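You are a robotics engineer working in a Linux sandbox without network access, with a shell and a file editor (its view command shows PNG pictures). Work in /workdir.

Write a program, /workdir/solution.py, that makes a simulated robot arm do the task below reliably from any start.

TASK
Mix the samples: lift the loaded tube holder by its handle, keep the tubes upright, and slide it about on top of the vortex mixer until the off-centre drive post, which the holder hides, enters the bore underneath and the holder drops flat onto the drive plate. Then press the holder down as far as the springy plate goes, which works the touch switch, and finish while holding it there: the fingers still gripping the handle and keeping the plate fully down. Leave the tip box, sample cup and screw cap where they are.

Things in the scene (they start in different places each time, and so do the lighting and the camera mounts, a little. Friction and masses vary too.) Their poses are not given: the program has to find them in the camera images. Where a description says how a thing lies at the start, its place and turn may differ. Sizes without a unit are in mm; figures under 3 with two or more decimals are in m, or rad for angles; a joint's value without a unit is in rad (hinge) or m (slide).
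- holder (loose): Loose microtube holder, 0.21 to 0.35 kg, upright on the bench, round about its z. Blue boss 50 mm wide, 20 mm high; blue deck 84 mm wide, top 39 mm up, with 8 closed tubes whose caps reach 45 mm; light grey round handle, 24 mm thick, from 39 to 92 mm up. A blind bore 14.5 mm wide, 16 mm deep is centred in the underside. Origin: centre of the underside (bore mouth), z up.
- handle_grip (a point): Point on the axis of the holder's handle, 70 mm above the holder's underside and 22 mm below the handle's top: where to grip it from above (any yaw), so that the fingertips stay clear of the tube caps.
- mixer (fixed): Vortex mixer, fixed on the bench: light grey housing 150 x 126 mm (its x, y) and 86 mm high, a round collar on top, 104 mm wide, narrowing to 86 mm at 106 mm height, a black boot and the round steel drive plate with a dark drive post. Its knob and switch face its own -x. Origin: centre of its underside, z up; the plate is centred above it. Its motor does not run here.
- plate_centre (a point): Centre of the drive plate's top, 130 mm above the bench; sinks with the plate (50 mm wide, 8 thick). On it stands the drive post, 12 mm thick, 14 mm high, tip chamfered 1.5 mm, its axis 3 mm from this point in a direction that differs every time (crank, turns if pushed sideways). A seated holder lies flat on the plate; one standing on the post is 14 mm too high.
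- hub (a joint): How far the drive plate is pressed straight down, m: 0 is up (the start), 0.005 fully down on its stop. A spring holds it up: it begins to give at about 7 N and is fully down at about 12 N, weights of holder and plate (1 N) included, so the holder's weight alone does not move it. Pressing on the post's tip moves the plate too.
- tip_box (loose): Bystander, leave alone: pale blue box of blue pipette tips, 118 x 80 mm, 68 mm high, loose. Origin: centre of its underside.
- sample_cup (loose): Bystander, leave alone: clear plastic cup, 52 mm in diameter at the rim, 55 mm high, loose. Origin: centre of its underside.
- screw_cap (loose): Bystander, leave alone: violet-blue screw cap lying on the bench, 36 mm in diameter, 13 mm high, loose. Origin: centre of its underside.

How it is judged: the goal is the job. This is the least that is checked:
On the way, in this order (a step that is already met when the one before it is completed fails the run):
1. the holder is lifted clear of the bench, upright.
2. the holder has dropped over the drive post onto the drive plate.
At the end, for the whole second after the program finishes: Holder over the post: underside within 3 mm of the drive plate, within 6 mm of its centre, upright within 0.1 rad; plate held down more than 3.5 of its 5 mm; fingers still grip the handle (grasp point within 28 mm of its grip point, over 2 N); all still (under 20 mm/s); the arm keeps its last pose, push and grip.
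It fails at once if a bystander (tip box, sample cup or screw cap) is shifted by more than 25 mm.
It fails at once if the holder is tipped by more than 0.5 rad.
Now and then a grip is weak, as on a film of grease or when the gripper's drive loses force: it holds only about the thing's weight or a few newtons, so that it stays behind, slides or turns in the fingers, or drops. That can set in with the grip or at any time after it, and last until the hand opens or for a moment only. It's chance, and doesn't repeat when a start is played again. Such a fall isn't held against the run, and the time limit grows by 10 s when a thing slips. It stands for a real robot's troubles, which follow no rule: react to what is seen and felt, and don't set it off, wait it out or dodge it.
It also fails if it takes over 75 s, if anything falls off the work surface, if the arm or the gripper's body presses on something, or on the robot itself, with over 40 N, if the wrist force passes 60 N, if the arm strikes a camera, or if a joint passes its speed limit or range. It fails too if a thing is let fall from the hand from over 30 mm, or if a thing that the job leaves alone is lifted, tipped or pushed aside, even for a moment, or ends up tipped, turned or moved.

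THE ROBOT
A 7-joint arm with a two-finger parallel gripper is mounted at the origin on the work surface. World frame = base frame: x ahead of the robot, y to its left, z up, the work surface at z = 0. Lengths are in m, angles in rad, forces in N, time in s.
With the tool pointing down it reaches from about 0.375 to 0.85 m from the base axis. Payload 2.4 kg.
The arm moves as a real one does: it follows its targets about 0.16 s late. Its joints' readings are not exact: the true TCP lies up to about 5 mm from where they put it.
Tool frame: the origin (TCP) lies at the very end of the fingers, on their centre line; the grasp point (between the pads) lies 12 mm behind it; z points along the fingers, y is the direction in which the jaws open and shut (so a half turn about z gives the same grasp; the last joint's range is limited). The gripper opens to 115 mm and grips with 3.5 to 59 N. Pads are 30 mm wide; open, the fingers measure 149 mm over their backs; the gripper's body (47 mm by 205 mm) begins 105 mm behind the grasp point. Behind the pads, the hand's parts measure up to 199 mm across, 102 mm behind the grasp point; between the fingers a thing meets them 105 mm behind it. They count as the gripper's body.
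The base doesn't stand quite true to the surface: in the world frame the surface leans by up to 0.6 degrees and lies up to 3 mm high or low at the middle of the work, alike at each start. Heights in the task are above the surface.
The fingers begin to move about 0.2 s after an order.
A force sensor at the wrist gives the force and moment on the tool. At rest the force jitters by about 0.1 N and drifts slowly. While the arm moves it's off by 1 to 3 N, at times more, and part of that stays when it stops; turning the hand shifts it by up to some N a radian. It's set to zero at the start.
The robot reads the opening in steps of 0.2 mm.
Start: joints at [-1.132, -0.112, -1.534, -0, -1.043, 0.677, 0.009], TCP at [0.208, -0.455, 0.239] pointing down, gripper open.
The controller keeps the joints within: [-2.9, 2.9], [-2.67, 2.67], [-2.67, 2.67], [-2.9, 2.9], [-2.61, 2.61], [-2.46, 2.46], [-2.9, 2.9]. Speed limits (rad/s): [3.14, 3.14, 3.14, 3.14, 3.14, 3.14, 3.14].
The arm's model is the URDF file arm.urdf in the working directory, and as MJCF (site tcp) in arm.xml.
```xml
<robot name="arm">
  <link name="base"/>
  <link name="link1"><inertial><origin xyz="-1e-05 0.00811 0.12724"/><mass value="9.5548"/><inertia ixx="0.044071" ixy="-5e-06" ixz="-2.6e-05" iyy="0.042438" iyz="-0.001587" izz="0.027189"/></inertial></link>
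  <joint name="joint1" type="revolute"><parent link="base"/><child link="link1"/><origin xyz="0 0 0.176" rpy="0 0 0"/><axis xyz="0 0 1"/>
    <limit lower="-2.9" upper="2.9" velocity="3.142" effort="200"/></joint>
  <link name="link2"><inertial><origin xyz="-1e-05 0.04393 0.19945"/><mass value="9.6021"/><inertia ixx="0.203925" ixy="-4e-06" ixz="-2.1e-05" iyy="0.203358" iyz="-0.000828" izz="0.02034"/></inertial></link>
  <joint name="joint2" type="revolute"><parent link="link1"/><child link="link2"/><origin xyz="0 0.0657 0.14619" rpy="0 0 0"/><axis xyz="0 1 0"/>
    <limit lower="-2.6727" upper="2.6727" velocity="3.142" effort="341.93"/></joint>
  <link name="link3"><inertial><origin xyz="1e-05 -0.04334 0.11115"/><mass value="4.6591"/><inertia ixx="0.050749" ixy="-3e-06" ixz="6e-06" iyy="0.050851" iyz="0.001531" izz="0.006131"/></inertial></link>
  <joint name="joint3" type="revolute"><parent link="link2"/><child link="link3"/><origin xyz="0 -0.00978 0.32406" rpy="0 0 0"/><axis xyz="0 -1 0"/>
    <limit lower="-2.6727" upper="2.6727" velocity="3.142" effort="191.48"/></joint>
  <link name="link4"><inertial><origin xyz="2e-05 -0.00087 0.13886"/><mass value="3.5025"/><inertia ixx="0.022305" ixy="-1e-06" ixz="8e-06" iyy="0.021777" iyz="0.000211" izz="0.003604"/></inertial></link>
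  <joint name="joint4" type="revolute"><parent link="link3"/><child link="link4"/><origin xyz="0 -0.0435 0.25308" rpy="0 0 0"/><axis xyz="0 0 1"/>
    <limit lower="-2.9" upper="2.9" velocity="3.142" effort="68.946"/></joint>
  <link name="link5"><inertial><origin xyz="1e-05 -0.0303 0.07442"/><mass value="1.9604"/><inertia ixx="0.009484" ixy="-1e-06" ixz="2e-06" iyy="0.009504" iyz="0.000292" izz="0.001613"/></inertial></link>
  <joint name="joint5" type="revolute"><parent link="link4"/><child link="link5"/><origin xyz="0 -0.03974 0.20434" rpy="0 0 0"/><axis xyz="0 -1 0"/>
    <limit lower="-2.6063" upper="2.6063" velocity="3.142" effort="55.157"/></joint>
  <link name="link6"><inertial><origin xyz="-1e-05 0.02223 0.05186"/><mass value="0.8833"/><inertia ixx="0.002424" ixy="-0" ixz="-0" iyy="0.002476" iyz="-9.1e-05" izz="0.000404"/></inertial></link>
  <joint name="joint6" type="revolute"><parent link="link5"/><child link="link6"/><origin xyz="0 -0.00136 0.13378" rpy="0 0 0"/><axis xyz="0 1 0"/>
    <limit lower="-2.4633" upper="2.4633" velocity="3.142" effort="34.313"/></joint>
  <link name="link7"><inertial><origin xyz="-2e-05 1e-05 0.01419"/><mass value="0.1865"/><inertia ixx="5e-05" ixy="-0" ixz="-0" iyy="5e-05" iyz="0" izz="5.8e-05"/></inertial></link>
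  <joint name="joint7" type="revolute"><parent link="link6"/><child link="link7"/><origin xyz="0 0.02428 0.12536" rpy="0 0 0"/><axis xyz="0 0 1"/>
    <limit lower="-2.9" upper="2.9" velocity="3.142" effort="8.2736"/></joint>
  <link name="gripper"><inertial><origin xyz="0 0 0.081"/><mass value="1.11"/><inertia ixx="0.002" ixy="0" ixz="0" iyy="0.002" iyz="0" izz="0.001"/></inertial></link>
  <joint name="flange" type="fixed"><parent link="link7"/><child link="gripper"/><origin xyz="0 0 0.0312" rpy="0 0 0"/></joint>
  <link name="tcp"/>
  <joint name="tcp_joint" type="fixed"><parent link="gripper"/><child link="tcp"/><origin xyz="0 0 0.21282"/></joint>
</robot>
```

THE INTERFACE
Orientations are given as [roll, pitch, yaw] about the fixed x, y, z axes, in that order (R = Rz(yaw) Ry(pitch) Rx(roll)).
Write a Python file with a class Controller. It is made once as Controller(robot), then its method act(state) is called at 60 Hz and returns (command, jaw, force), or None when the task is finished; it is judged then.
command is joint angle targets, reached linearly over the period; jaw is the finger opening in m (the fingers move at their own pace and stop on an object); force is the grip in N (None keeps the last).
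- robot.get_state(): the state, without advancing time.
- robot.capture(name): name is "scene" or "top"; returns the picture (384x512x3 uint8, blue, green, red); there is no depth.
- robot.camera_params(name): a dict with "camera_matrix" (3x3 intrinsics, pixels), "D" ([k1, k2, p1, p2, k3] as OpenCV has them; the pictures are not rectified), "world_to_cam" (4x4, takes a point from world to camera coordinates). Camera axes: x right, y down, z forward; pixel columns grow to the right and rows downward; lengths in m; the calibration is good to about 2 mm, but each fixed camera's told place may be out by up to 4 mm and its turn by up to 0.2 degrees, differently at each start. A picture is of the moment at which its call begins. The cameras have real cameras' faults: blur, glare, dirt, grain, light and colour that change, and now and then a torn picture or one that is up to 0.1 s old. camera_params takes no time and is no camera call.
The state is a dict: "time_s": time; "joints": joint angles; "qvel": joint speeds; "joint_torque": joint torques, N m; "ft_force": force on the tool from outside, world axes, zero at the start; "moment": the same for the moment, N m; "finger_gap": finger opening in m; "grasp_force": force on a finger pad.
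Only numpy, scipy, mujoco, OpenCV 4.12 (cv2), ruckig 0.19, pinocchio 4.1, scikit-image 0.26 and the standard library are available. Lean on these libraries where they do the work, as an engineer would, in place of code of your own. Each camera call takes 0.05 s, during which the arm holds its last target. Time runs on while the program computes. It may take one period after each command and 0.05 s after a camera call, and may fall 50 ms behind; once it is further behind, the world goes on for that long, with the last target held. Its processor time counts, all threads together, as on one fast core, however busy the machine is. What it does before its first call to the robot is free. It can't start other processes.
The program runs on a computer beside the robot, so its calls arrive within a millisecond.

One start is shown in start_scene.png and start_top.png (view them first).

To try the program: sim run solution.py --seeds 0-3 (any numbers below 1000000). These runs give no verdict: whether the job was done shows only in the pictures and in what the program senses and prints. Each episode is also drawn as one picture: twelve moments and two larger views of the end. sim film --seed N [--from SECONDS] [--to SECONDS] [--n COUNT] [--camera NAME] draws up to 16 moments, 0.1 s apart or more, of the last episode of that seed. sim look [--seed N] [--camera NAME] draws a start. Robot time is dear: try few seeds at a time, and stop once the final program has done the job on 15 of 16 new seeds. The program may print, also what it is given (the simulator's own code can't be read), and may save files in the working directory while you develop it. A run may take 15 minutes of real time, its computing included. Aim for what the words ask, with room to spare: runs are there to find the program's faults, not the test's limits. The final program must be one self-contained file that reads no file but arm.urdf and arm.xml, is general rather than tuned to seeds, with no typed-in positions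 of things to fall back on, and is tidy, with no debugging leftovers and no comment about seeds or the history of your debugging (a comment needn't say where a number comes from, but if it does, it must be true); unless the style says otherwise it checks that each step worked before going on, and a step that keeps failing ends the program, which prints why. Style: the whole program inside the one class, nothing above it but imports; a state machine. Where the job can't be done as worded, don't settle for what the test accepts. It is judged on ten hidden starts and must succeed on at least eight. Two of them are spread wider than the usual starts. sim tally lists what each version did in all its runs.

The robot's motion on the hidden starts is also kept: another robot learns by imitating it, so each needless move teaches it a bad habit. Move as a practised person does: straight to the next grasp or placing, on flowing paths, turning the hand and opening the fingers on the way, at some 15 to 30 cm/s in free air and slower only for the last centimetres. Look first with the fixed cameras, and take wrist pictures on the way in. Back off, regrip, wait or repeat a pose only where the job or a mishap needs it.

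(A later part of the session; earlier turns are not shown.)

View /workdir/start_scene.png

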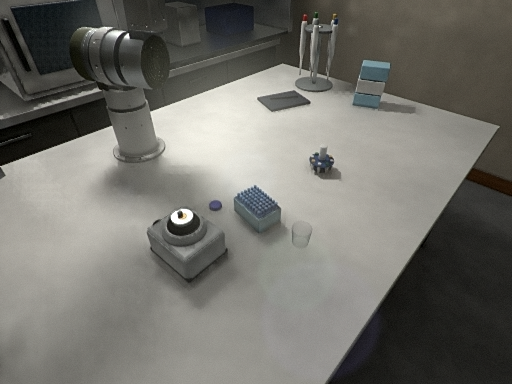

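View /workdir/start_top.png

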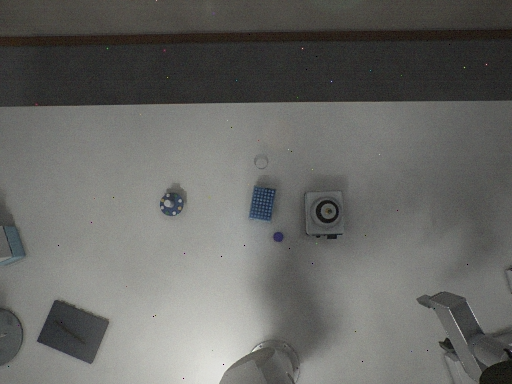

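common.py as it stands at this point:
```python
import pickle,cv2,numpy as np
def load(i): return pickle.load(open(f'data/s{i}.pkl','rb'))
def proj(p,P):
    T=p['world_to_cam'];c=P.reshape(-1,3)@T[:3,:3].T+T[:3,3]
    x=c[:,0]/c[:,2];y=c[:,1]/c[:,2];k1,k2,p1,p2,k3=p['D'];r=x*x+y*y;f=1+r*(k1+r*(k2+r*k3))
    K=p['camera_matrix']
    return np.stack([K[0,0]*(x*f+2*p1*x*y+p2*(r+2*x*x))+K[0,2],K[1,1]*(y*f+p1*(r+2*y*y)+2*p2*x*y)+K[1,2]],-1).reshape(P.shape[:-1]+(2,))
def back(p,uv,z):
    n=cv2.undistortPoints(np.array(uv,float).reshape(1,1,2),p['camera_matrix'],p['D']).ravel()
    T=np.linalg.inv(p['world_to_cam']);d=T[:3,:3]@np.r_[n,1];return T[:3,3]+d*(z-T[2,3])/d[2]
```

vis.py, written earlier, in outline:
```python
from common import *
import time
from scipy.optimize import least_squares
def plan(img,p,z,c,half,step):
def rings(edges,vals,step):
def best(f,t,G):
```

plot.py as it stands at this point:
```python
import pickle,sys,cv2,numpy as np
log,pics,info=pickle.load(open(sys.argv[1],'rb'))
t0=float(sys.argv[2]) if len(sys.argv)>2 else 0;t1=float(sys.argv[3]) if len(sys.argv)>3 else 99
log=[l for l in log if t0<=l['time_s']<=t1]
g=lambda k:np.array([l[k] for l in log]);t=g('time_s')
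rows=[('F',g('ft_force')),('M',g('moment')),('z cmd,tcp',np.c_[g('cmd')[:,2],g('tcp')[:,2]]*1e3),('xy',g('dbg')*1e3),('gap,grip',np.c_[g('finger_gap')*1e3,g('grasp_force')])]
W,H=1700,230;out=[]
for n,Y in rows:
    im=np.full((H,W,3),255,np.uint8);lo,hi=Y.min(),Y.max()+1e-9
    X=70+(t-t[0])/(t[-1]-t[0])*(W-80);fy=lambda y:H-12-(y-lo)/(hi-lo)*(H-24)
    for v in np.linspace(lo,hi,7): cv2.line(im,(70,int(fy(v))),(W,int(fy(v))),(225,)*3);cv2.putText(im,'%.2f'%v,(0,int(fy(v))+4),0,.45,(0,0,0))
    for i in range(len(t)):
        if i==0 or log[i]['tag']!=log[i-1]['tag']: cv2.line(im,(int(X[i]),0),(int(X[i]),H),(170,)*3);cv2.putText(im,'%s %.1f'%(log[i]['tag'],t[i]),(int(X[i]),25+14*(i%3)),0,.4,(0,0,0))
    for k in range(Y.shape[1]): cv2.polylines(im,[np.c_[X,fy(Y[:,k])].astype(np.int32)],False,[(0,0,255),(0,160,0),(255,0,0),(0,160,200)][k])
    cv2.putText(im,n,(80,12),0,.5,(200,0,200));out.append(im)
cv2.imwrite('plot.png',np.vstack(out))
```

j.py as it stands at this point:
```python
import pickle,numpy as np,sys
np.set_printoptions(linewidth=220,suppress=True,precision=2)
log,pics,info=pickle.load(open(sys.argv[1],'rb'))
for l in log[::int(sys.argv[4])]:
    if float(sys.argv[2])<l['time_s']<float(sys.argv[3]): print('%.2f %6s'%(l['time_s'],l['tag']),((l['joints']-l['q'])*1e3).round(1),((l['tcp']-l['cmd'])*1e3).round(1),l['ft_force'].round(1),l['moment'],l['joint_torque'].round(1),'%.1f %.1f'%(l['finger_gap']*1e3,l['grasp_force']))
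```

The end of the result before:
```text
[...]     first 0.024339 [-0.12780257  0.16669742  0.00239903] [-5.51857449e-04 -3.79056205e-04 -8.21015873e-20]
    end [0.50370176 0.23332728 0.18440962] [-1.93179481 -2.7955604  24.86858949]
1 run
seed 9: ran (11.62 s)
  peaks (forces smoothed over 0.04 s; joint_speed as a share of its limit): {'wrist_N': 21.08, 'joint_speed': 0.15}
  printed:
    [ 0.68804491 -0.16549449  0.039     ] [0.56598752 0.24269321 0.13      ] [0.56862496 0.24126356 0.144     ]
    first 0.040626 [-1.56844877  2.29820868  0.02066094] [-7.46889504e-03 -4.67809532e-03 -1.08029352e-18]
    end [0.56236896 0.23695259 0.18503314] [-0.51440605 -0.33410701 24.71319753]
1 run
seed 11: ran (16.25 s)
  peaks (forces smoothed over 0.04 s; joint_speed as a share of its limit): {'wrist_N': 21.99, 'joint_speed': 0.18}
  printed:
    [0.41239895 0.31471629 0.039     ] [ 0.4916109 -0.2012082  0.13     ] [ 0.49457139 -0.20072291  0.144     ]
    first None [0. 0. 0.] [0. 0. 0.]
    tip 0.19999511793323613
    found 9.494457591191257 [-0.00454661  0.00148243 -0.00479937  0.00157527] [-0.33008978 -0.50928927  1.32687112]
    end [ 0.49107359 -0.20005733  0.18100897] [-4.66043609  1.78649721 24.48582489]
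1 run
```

```bash
cd /workdir; cat > sv.py <<'E'
from common import *
import glob,time,sys
from vis import plan
np.set_printoptions(precision=1,suppress=True,linewidth=200)
A=np.linspace(0,2*np.pi,24,endpoint=False);U=np.c_[np.cos(A),np.sin(A),0*A];UP=np.array([0,0,1.])
def disc(r,z,c=(0,0,0)): return r*U+z*UP+c
def axes(p,c):
    v=c-np.linalg.inv(p['world_to_cam'])[:3,3];v[2]=0;v/=np.linalg.norm(v);return v,np.cross(UP,v)
ST=.001
def front(img,p,c,hw,z0,z1):
    v,s=axes(p,c)
    G=c+np.arange(round(-hw/ST),round(hw/ST)+1)[None,:,None]*ST*s+np.arange(round(z0/ST),round(z1/ST)+1)[:,None,None]*ST*UP
    return cv2.remap(img,proj(p,G).astype(np.float32),None,cv2.INTER_CUBIC,borderMode=cv2.BORDER_REPLICATE)
def sketch(p,c,parts,hw,z0,z1):
    v,s=axes(p,c);eye=np.linalg.inv(p['world_to_cam'])[:3,3]
    t=np.zeros((round((z1-z0)/ST)+1,round(2*hw/ST)+1,4),np.uint8)
    for P,col in parts:
        ray=c+P-eye;hit=eye+ray*(((c-eye)@v)/(ray@v))[:,None]-c
        uv=np.c_[hit@s+hw,hit[:,2]-z0]/ST
        cv2.fillConvexPoly(t,cv2.convexHull(np.round(uv*16).astype(np.int32)),col,cv2.LINE_AA,4)
    return t
def peak(s):
    s=np.nan_to_num(s,posinf=0,neginf=0);i,j=np.unravel_index(s.argmax(),s.shape)
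    w=np.clip(s-(s[i,j]-.02),0,None);I,J=np.indices(s.shape);w*=np.hypot(I-i,J-j)<5
    return np.array([(w*J).sum(),(w*I).sum()])/w.sum(),s[i,j]
def feat(im):
    L=np.sqrt(im+4);return np.dstack([L[...,1],L[...,0]-L[...,2]])
def match(F,p,c,parts,box,reach,chan=(0,1)):
    hw,z0,z1=box
    t=sketch(p,c,parts,*box).astype(np.float32);m=(t[...,2]>200).astype(np.float32)
    T=cv2.GaussianBlur(t[...,:3],(0,0),1.3);T=T[...,:2]/np.maximum(T[...,2:],1)
    f=front(F,p,c,hw+reach[0],z0-reach[1],z1+reach[1])
    s=sum(cv2.matchTemplate(f[...,k].copy(),T[...,k].copy(),cv2.TM_CCOEFF_NORMED,mask=m) for k in chan)/len(chan)
    x,sc=peak(s)
    return x*ST-reach,sc,f,T*m[...,None]
NONE=(0,0,0,0)
def col(g,b): return (int(g*255),int(b*255),255,0)
def mixer_parts():
    return [(np.vstack([disc(.043,.106),disc(.048,.096)]),col(1,0)),(np.vstack([disc(.0375,.106),disc(.025,.122)]),col(0,0)),(np.vstack([disc(.027,.120),disc(.027,.132)]),NONE)]
def holder_parts(v,s,caps):
    P=[(disc(.049,.039),col(.8,0)),(np.vstack([disc(.044,.0),disc(.044,.03)]),NONE),(np.vstack([disc(.042,.039),disc(.042,DB)]),col(0,1))]
    for a,g in caps:
        c=RC*np.array([np.cos(a),np.sin(a),0]);P.append((np.vstack([disc(.0058,.042,c),disc(.0058,.045,c)]),col(g,0)))
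    P.append((np.array([a*v+b*s+z*UP for a in(-.018,.018) for b in (-.027,.027) for z in (.052,.12)]),NONE))
    P.append((np.vstack([disc(.012,.039),disc(.012,.05)]),NONE))
    return P
DB=.033;RC=.033
def getcaps(im,p,h):
    a=np.linspace(0,2*np.pi,96,endpoint=False);u=np.c_[np.cos(a),np.sin(a),0*a]
    g=cv2.remap(im[...,1].copy(),proj(p,(np.r_[h[:2],.045]+RC*u)[None]).astype(np.float32),None,cv2.INTER_CUBIC)[0]
    ph=np.angle((g*np.exp(8j*a)).sum())/8+np.arange(8)*np.pi/4
    return [(x,(np.interp(x,a,g,period=2*np.pi)-g.min())/np.ptp(g)) for x in ph]
if __name__=='__main__':
  ts=[]
  for fn in sorted(glob.glob('logs/[ab]*.pkl')):
    log,pics,info=pickle.load(open(fn,'rb'));p=info['scene'];c=info['c'].copy();c[2]=0
    caps=getcaps(pics[0]['top'][0].astype(np.float32),info['top'],info['h'])
    v,s=axes(p,c)
    dm,sc,f,T=match(feat(np.mean(pics[0]['scene'],0).astype(np.float32)),p,c,mixer_parts(),(.055,.04,.16),(.02,.02),(0,))
    print(fn,'mixer',dm*1e3,'%.2f'%sc)
    def show(f,T,d,reach):
        g=np.dstack([f[...,0]]*3);g=(g-g.min())/np.ptp(g)*255;o=np.round((d+reach)/ST).astype(int);K=np.zeros(f.shape[:2],np.uint8);K[o[1]:o[1]+T.shape[0],o[0]:o[0]+T.shape[1]]=T[...,0]*200+T[...,1]*100
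        g=cv2.resize(g,(300,360));e=cv2.Canny(cv2.resize(K,(300,360)),40,80);g[e>0]=(0,0,255);ts.append(g[::-1].astype(np.uint8))
    show(f,T,dm,(.02,.02))
    for k in pics[1:]:
        pos,R=k['fk'];und=pos+R[:,2]*.058-info['shift']
        o=info['post'].copy();o[2]=und[2];t0=time.time()
        r=[match(feat(im.astype(np.float32)),p,o,holder_parts(v,s,caps),(.05,-.005,.075),(.02,.04)) for im in k['scene']]
        d,sc,f,T=r[-1]
        print('   %6s kin side,range,z'%k['tag'],np.r_[(und-o)@s,(und-o)@v,und[2]]*1e3,'seen side,z',*[(x[0]-dm+[0,o[2]])*1e3 for x in r],'%.2f'%sc,'%.3f'%((time.time()-t0)/3))
    show(f,T,d,(.02,.04))
  while len(ts)%6: ts.append(ts[0]*0)
  cv2.imwrite('sv.png',np.vstack([np.hstack(ts[i:i+6]) for i in range(0,len(ts),6)]))
E
python3 sv.py
```

View /workdir/sv.png

```text
logs/a0.pkl mixer [5.2 8.7] 0.93
      aim kin side,range,z [ -0.5   0.6 167.3] seen side,z [-15.  166.4] [-14.9 166. ] [-14.8 166.1] 0.76 0.009
    lower kin side,range,z [  0.1  -0.7 140.5] seen side,z [-14.5 138.3] [-14.4 137.9] [-14.4 137.8] 0.75 0.009
    press kin side,range,z [-11.9 -18.8 129.5] seen side,z [-25.2 110.6] [-25.2 110.6] [-25.2 110.8] 0.67 0.009
logs/a1.pkl mixer [ 0.9 -4.7] 0.91
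      aim kin side,range,z [  1.   -0.7 167.2] seen side,z [ -7.4 166.4] [ -7.5 166.4] [ -8.2 166.3] 0.68 0.009
    lower kin side,range,z [ -0.2  -0.4 144.4] seen side,z [ -8.4 143.4] [ -8.4 143. ] [ -8.4 143.2] 0.76 0.009
    press kin side,range,z [  8.6   2.3 126.9] seen side,z [ -0.2 127. ] [ -0.2 127.2] [ -0.2 127.1] 0.69 0.009
logs/b0.pkl mixer [5.2 8.7] 0.93
      aim kin side,range,z [ -0.5   0.6 167.4] seen side,z [ -0.9 166.1] [ -0.8 166.1] [ -0.8 165.9] 0.74 0.009
    press kin side,range,z [ -0.3   0.1 122.7] seen side,z [ -1.1 121.4] [ -0.9 121.2] [ -1.  121.5] 0.73 0.009
logs/b11.pkl mixer [ 0.2 -2.9] 0.90
      aim kin side,range,z [ -0.3  -0.1 167. ] seen side,z [ -1.8 164.9] [ -1.6 164.7] [ -1.3 164.5] 0.64 0.009
    lower kin side,range,z [  0.   -0.7 140.6] seen side,z [ -1.4 137.5] [ -1.4 137.4] [ -1.3 137.4] 0.64 0.009
    press kin side,range,z [  0.8   4.  123. ] seen side,z [ -0.5 123.7] [ -0.5 123.6] [ -0.5 123.6] 0.65 0.009
logs/b2.pkl mixer [2.4 5.1] 0.94
      aim kin side,range,z [ -0.4   0.2 167.2] seen side,z [ -0.7 163.9] [ -0.5 163.9] [ -0.4 163.8] 0.61 0.009
    lower kin side,range,z [ -0.   -0.6 141.2] seen side,z [ -0.2 136.9] [ -0.3 136.7] [ -0.3 136.4] 0.63 0.008
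    press kin side,range,z [ -1.9   4.3 123.5] seen side,z [ -2.3 123.6] [ -2.4 123.5] [ -2.4 123.6] 0.65 0.008
logs/b5.pkl mixer [1.7 1.1] 0.90
      aim kin side,range,z [  0.   -0.6 167.4] seen side,z [ -0.5 164.9] [ -0.4 164.7] [ -0.4 164.7] 0.64 0.009
    press kin side,range,z [ -0.7  -0.5 126.8] seen side,z [ -1.1 124.5] [ -1.  124.4] [ -1.1 124.6] 0.63 0.009
logs/b7.pkl mixer [-2.4  3.9] 0.93
      aim kin side,range,z [  0.   -1.1 167. ] seen side,z [  0.9 164.2] [  1.  163.9] [  1.  163.5] 0.63 0.009
    press kin side,range,z [ -0.9  -0.7 126.4] seen side,z [  0.4 123.8] [  0.5 124. ] [  0.3 123.9] 0.63 0.009
logs/b9.pkl mixer [6.9 7.1] 0.91
      aim kin side,range,z [  0.4  -1.  166.9] seen side,z [  2.  163.8] [  2.  163.9] [  2. 164.] 0.70 0.009
    press kin side,range,z [ -1.5  -0.4 127. ] seen side,z [  0.2 124.6] [  0.1 124.5] [  0.1 124.5] 0.71 0.009
```

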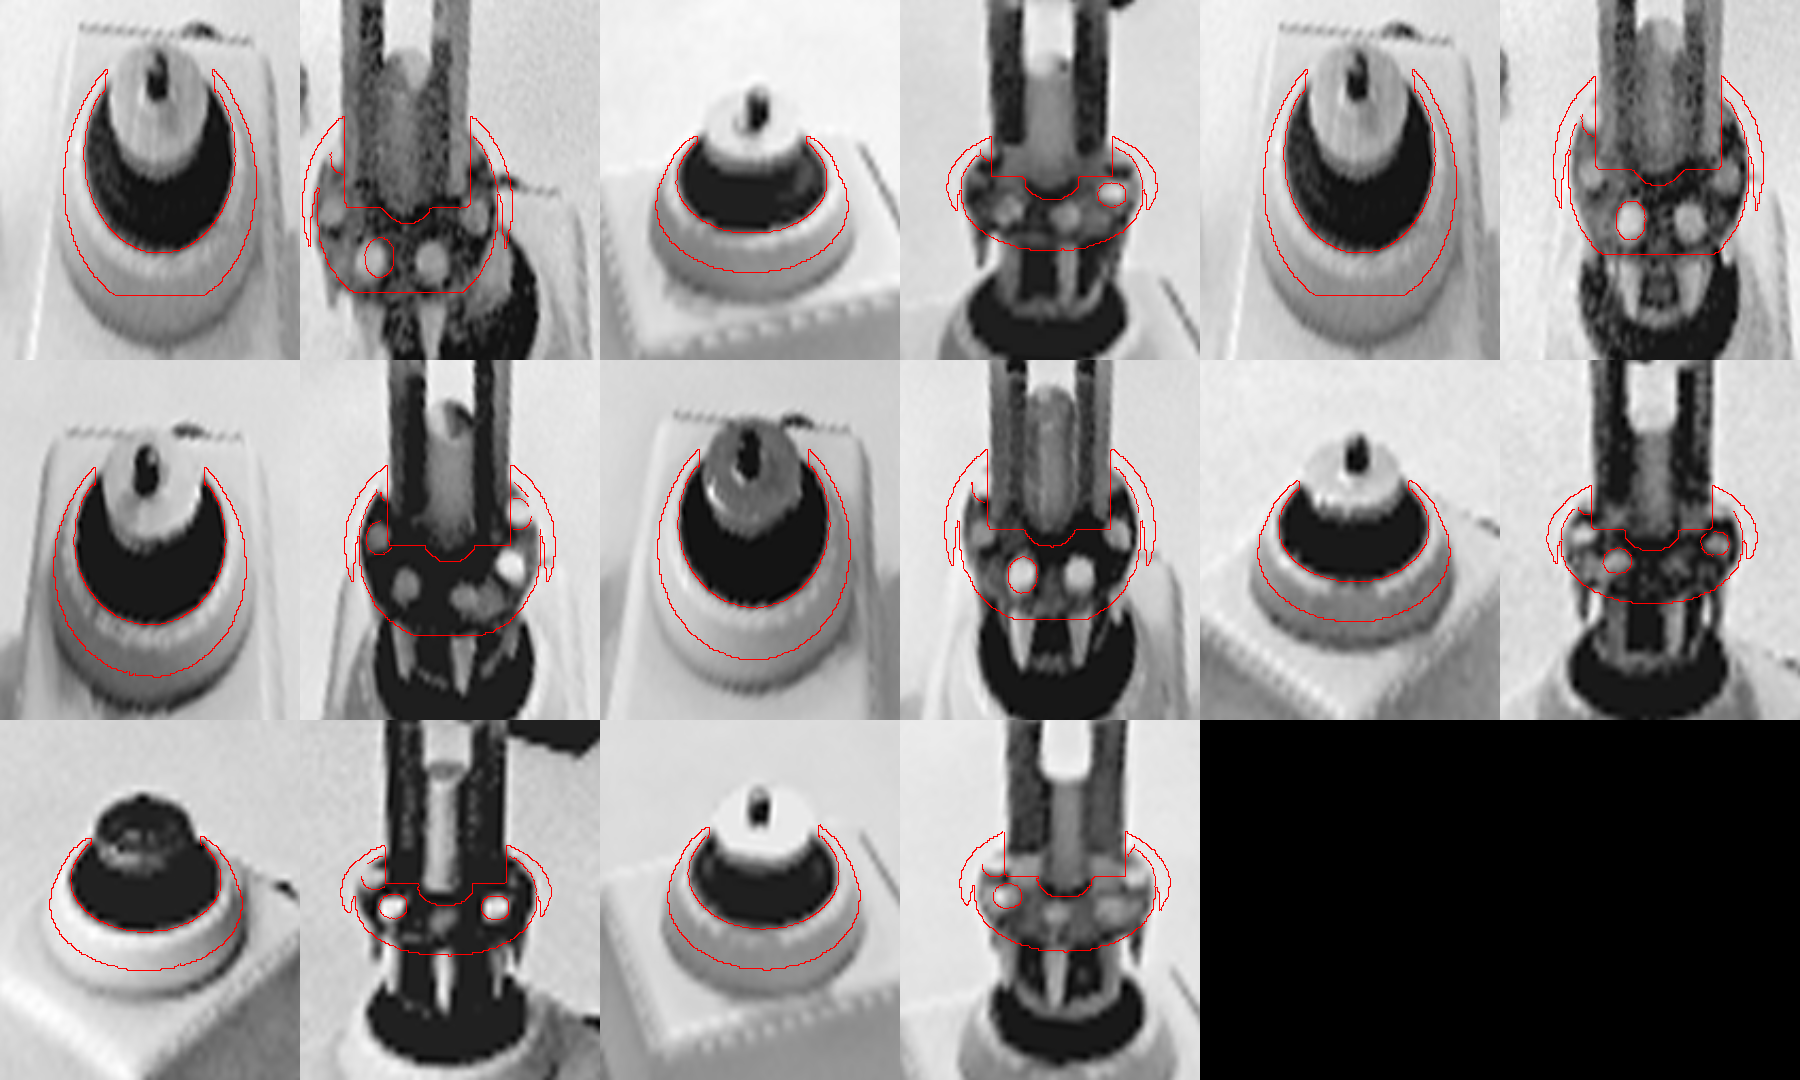

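```bash
cd /workdir; cat > tune.py <<'E'
import sv;from sv import *
D=[pickle.load(open(f,'rb')) for f in sorted(glob.glob('logs/[ab]*.pkl'))[1:]]
for RC in (.031,.032,.033,.034):
 for DB in (.031,.034,.036):
  sv.RC=RC;sv.DB=DB;S=[];Z=[];G=[]
  for log,pics,info in D:
    p=info['scene'];c=info['c'].copy();c[2]=0;v,s=axes(p,c)
    caps=getcaps(pics[0]['top'][0].astype(np.float32),info['top'],info['h'])
    dm=match(feat(np.mean(pics[0]['scene'],0).astype(np.float32)),p,c,mixer_parts(),(.055,.03,.16),(.02,.02),(0,))[0]
    k=pics[-1];o=info['post'].copy();o[2]=.125
    d,sc,_,_=match(feat(np.mean(k['scene'],0).astype(np.float32)),p,o,holder_parts(v,s,caps),(.05,-.025,.085),(.02,.04));S.append(sc);Z.append((d-dm)*1e3)
  print(RC,DB,'%.3f'%np.mean(S),np.array(Z)[:,0],np.array(Z)[:,1])
E
python3 tune.py; python3 plot.py logs/b11.pkl 9; python3 j.py logs/b11.pkl 4.9 5.6 1
```

View /workdir/plot.png

```text
0.031 0.031 0.591 [ 0.2 -0.9 -0.  -2.4 -1.1  0.3  0.1] [ 2.2 -4.3 -1.3 -2.5 -0.3 -0.9 -0.4]
0.031 0.034 0.636 [-0.  -0.9 -0.1 -2.4 -1.2  0.4  0.1] [ 1.2 -4.6 -1.8 -2.7 -1.1 -1.6 -1.1]
0.031 0.036 0.656 [-0.1 -0.9 -0.1 -2.5 -1.2  0.3  0.1] [ 0.5 -4.8 -2.2 -3.  -1.8 -2.1 -1.7]
0.032 0.031 0.622 [ 0.  -0.9 -0.2 -2.4 -1.1  0.3  0.1] [ 2.5 -3.7 -1.2 -1.9 -0.2 -0.8 -0.2]
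0.032 0.034 0.666 [-0.1 -0.9 -0.3 -2.4 -1.2  0.4  0.1] [ 1.4 -4.  -1.7 -2.1 -1.  -1.5 -0.9]
0.032 0.036 0.685 [-0.1 -0.9 -0.3 -2.4 -1.2  0.3  0.1] [ 0.8 -4.3 -2.1 -2.3 -1.5 -1.9 -1.5]
0.033 0.031 0.646 [-0.1 -1.  -0.5 -2.3 -1.   0.4  0.1] [ 2.8 -3.1 -1.  -1.2 -0.1 -0.7  0. ]
0.033 0.034 0.689 [-0.1 -1.  -0.5 -2.4 -1.1  0.4  0.1] [ 1.8 -3.5 -1.4 -1.4 -0.8 -1.3 -0.7]
0.033 0.036 0.708 [-0.2 -1.  -0.6 -2.4 -1.1  0.3  0.1] [ 1.2 -3.8 -1.9 -1.9 -1.4 -1.7 -1.2]
0.034 0.031 0.660 [-0.3 -1.1 -0.7 -2.3 -1.   0.5  0.2] [ 3.1 -2.6 -0.9 -0.5 -0.1 -0.5  0.3]
0.034 0.034 0.703 [-0.3 -1.  -0.7 -2.4 -1.   0.5  0.2] [ 2.1 -3.  -1.3 -0.9 -0.7 -1.1 -0.5]
0.034 0.036 0.720 [-0.2 -1.  -0.7 -2.4 -1.1  0.4  0.2] [ 1.4 -3.4 -1.8 -1.3 -1.3 -1.5 -0.9]
4.92  grasp [ 0.2 -0.8  1.1  0.1 -0.1  0.2 -0. ] [0.5 0.6 1. ] [0.7 0.2 0.1] [ 0.01 -0.    0.01] [  4.8 -24.7  29.   -4.1   3.8  -1.4   0.3] 46.1 0.0
4.93  grasp [ 0.2 -0.8  1.   0.1 -0.1  0.2 -0. ] [0.5 0.5 0.9] [0.7 0.1 0.2] [ 0.02 -0.01 -0.02] [  4.8 -24.7  29.   -4.1   3.8  -1.4   0.3] 44.3 0.0
4.95  grasp [ 0.2 -0.8  0.9  0.1 -0.1  0.2 -0. ] [0.4 0.5 0.8] [ 0.7  0.  -0. ] [ 0.01 -0.01 -0.  ] [  4.7 -24.8  29.   -4.1   3.8  -1.4   0.3] 42.5 0.0
4.97  grasp [ 0.2 -0.7  0.8  0.1 -0.1  0.1 -0. ] [0.4 0.5 0.8] [0.9 0.1 0.1] [ 0.02 -0.   -0.01] [  4.7 -24.8  29.1  -4.1   3.8  -1.4   0.3] 40.4 0.0
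4.98  grasp [ 0.2 -0.7  0.7  0.1 -0.1  0.1 -0. ] [0.3 0.4 0.7] [0.7 0.  0.1] [ 0.   -0.   -0.01] [  4.7 -24.8  29.1  -4.1   3.8  -1.4   0.3] 38.6 0.0
5.00  grasp [ 0.2 -0.6  0.6  0.1 -0.1  0.1 -0. ] [0.3 0.4 0.6] [ 0.7 -0.1  0.1] [0.01 0.02 0.01] [  4.6 -24.9  29.1  -4.1   3.8  -1.4   0.3] 36.6 0.0
5.02  grasp [ 0.2 -0.6  0.6  0.1 -0.1  0.1 -0. ] [0.3 0.4 0.6] [ 0.7 -0.1  0.1] [ 0.01 -0.01  0.01] [  4.6 -24.9  29.1  -4.1   3.8  -1.4   0.3] 34.6 0.0
5.03  grasp [ 0.2 -0.5  0.5  0.1 -0.1  0.1 -0. ] [0.2 0.3 0.5] [0.8 0.1 0.1] [ 0.01 -0.    0.02] [  4.6 -24.9  29.1  -4.1   3.8  -1.4   0.3] 32.6 0.0
5.05  grasp [ 0.2 -0.5  0.5  0.1 -0.   0.1 -0. ] [0.2 0.3 0.5] [ 0.7  0.1 -0. ] [0.01 0.   0.01] [  4.5 -24.9  29.1  -4.1   3.8  -1.4   0.3] 30.4 0.0
5.07  grasp [ 0.2 -0.5  0.4  0.1 -0.   0.1 -0. ] [0.2 0.3 0.5] [0.7 0.2 0.2] [ 0.01 -0.01  0.01] [  4.5 -25.   29.1  -4.1   3.8  -1.4   0.3] 28.4 0.0
5.08  grasp [ 0.2 -0.4  0.4  0.1 -0.   0.1 -0. ] [0.2 0.3 0.4] [ 0.7 -0.   0.2] [0.02 0.01 0.01] [  4.5 -25.   29.1  -4.1   3.8  -1.3   0.3] 26.4 0.0
5.10  grasp [ 0.2 -0.4  0.4  0.1 -0.   0.  -0. ] [0.1 0.3 0.4] [ 0.5 -0.   0.1] [ 0.02 -0.01  0.  ] [  4.4 -25.   29.1  -4.1   3.8  -1.4   0.3] 24.3 0.0
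5.12  grasp [ 0.2 -0.4  0.3  0.  -0.1  0.1 -0. ] [0.1 0.2 0.3] [ 0.2 -0.3  2.5] [ 0.02 -0.06 -0.  ] [  4.4 -25.   29.   -4.1   3.8  -1.4   0.3] 23.2 50.2
5.13  grasp [ 0.1 -0.4  0.3  0.  -0.1  0.1  0. ] [0.1 0.2 0.3] [0.5 0.1 0.2] [ 0.03  0.02 -0.  ] [  4.4 -24.9  29.   -4.1   3.8  -1.4   0.3] 23.1 50.0
5.15  grasp [ 0.1 -0.4  0.3  0.  -0.1  0.1  0. ] [0.1 0.2 0.4] [0.4 0.  0.7] [0.03 0.01 0.01] [  4.3 -24.7  28.9  -4.1   3.8  -1.4   0.3] 23.1 50.0
5.17  carry [ 0.2 -0.3  0.3  0.  -0.1  0.1  0. ] [0.1 0.2 0.3] [ 0.6 -0.2  0.9] [0.02 0.01 0.  ] [  4.3 -24.6  28.8  -4.1   3.8  -1.4   0.3] 23.1 50.0
5.18  carry [ 0.2 -0.3  0.3  0.  -0.   0.1  0. ] [0.1 0.2 0.3] [ 0.5 -0.   0.9] [ 0.01  0.   -0.01] [  4.3 -24.5  28.7  -4.1   3.8  -1.4   0.3] 23.1 50.0
5.20  carry [ 0.2 -0.3  0.3  0.  -0.   0.1  0. ] [0.1 0.2 0.3] [ 0.5 -0.1  1.1] [-0.01  0.01 -0.02] [  4.3 -24.5  28.6  -4.1   3.8  -1.4   0.3] 23.1 50.0
5.22  carry [ 0.2 -0.2  0.2  0.   0.1 -0.   0. ] [0.1 0.2 0.2] [ 0.4 -0.2  1. ] [0.01 0.03 0.  ] [  4.2 -24.4  28.6  -4.1   3.8  -1.4   0.3] 23.1 50.0
5.23  carry [ 0.2 -0.   0.1  0.   0.2 -0.2  0. ] [0.1 0.2 0. ] [ 0.5 -0.1  1.2] [ 0.03  0.   -0.01] [  4.2 -24.4  28.6  -4.1   3.8  -1.4   0.3] 23.1 50.0
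5.25  carry [ 0.2  0.2 -0.1  0.   0.4 -0.4  0. ] [ 0.1  0.2 -0.2] [ 0.5 -0.2  1.2] [ 0.02  0.02 -0.01] [  4.2 -24.4  28.5  -4.1   3.8  -1.4   0.3] 23.1 50.0
5.27  carry [ 0.2  0.5 -0.4  0.   0.7 -0.8  0. ] [ 0.1  0.2 -0.5] [ 0.5 -0.1  1.4] [ 0.01  0.03 -0.01] [  4.1 -24.4  28.5  -4.1   3.8  -1.4   0.3] 23.1 50.0
5.28  carry [ 0.2  0.9 -0.8  0.   1.  -1.2  0. ] [ 0.1  0.2 -0.8] [ 0.5 -0.1  1.4] [ 0.02  0.01 -0.  ] [  4.1 -24.5  28.6  -4.1   3.8  -1.4   0.3] 23.1 50.0
5.30  carry [ 0.2  1.5 -1.3  0.   1.5 -1.8  0. ] [ 0.1  0.2 -1.3] [ 0.4 -0.   1.3] [ 0.    0.02 -0.  ] [  4.1 -25.   28.8  -4.1   3.7  -1.3   0.3] 23.1 50.0
5.32  carry [ 0.2  2.1 -2.   0.   2.  -2.5  0. ] [ 0.1  0.2 -2. ] [ 0.3 -0.2  1.3] [0.01 0.   0.  ] [  4.  -25.8  29.1  -4.1   3.6  -1.3   0.3] 23.1 50.0
5.33  carry [ 0.2  2.9 -2.7  0.   2.7 -3.4  0. ] [ 0.1  0.2 -2.7] [ 0.4 -0.2  1.2] [ 0.03  0.01 -0.01] [  4.  -26.9  29.6  -4.1   3.5  -1.2   0.3] 23.1 50.0
5.35  carry [ 0.2  3.9 -3.7  0.   3.5 -4.5  0. ] [ 0.1  0.2 -3.7] [ 0.4 -0.1  1.3] [ 0.    0.01 -0.  ] [  4.  -28.5  30.3  -4.1   3.4  -1.1   0.3] 23.1 50.0
5.37  carry [ 0.2  5.  -4.8  0.   4.5 -5.7  0. ] [ 0.1  0.2 -4.7] [ 0.3 -0.1  1.5] [ 0.01 -0.01 -0.02] [  3.9 -30.6  31.3  -4.1   3.2  -1.    0.3] 23.1 50.0
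5.38  carry [ 0.2  6.3 -6.1  0.   5.6 -7.2  0. ] [ 0.1  0.2 -6. ] [ 0.4 -0.2  1.4] [ 0.03  0.01 -0.01] [  3.9 -33.3  32.6  -4.1   2.9  -0.8   0.3] 23.1 50.0
5.40  carry [ 0.2  7.7 -7.5  0.   6.9 -8.9  0. ] [ 0.1  0.2 -7.4] [ 0.5 -0.2  1.4] [0.02 0.   0.  ] [  3.9 -36.7  34.2  -4.1   2.6  -0.5   0.3] 23.1 50.0
5.42  carry [  0.2   9.3  -9.2   0.    8.3 -10.7   0. ] [ 0.1  0.2 -9. ] [ 0.4 -0.1  1.4] [-0.    0.01 -0.01] [  3.9 -41.   36.3  -4.1   2.1  -0.2   0.3] 23.1 50.0
5.43  carry [  0.2  11.  -11.1   0.    9.8 -12.7   0. ] [  0.1   0.2 -10.7] [ 0.3 -0.3  1.3] [ 0.01  0.01 -0.02] [  3.8 -46.   38.8  -4.1   1.6   0.2   0.3] 23.1 50.0
5.45  carry [  0.2  12.9 -13.1   0.   11.5 -15.    0. ] [  0.1   0.2 -12.7] [ 0.5 -0.2  1.5] [0.01 0.03 0.01] [  3.8 -52.   41.9  -4.1   0.9   0.7   0.3] 23.1 50.0
5.47  carry [  0.2  14.9 -15.3   0.   13.3 -17.4   0. ] [  0.1   0.2 -14.7] [ 0.3 -0.1  1.4] [0.   0.03 0.02] [  3.7 -58.6  45.4  -4.1   0.2   1.3   0.3] 23.1 50.0
5.48  carry [  0.2  17.1 -17.8   0.   15.3 -20.1   0. ] [  0.1   0.2 -17. ] [0.6 0.1 0.7] [ 0.04 -0.   -0.01] [  3.7 -62.1  48.8  -4.1  -0.5   1.7   0.3] 23.1 50.0
5.50  carry [  0.1  19.3 -20.5   0.1  17.3 -23.    0. ] [  0.1   0.2 -19.4] [ 1.5  0.8 -2. ] [ 0.17 -0.16  0.  ] [  3.7 -64.3  50.5  -4.1  -0.7   1.9   0.3] 23.1 50.0
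5.52  carry [  0.1  21.5 -23.4   0.2  19.2 -25.6  -0. ] [ -0.2   0.1 -21.9] [ 2.5  1.6 -3.6] [ 0.23 -0.27 -0.  ] [  3.7 -66.5  52.1  -4.1  -1.    2.2   0.3] 23.1 50.0
5.53  carry [  0.1  23.7 -26.2   0.2  20.4 -27.5  -0. ] [ -0.8  -0.4 -24.4] [ 2.2  1.7 -3.9] [ 0.2  -0.21  0.02] [  3.6 -69.   53.8  -4.1  -1.    2.3   0.3] 23.1 50.0
5.55  carry [  0.1  25.7 -28.9   0.3  21.  -28.7   0. ] [ -1.8  -1.1 -26.8] [ 1.4  1.1 -4.7] [ 0.12 -0.09 -0.  ] [  3.6 -71.2  55.5  -4.1  -0.5   2.1   0.3] 23.1 50.0
5.57  carry [  0.1  27.3 -31.6   0.3  21.3 -29.6   0. ] [ -2.9  -2.  -29. ] [ 0.6  0.1 -5.2] [ 0.03  0.05 -0.  ] [  3.6 -72.5  57.   -4.2   0.1   1.6   0.3] 23.1 50.0
5.58  carry [  0.1  28.6 -34.1   0.3  21.4 -30.2   0. ] [ -3.9  -2.8 -30.9] [-0.4 -0.8 -4.8] [-0.07  0.15  0.  ] [  3.6 -72.7  58.1  -4.2   0.7   1.2   0.3] 23.1 50.0
```

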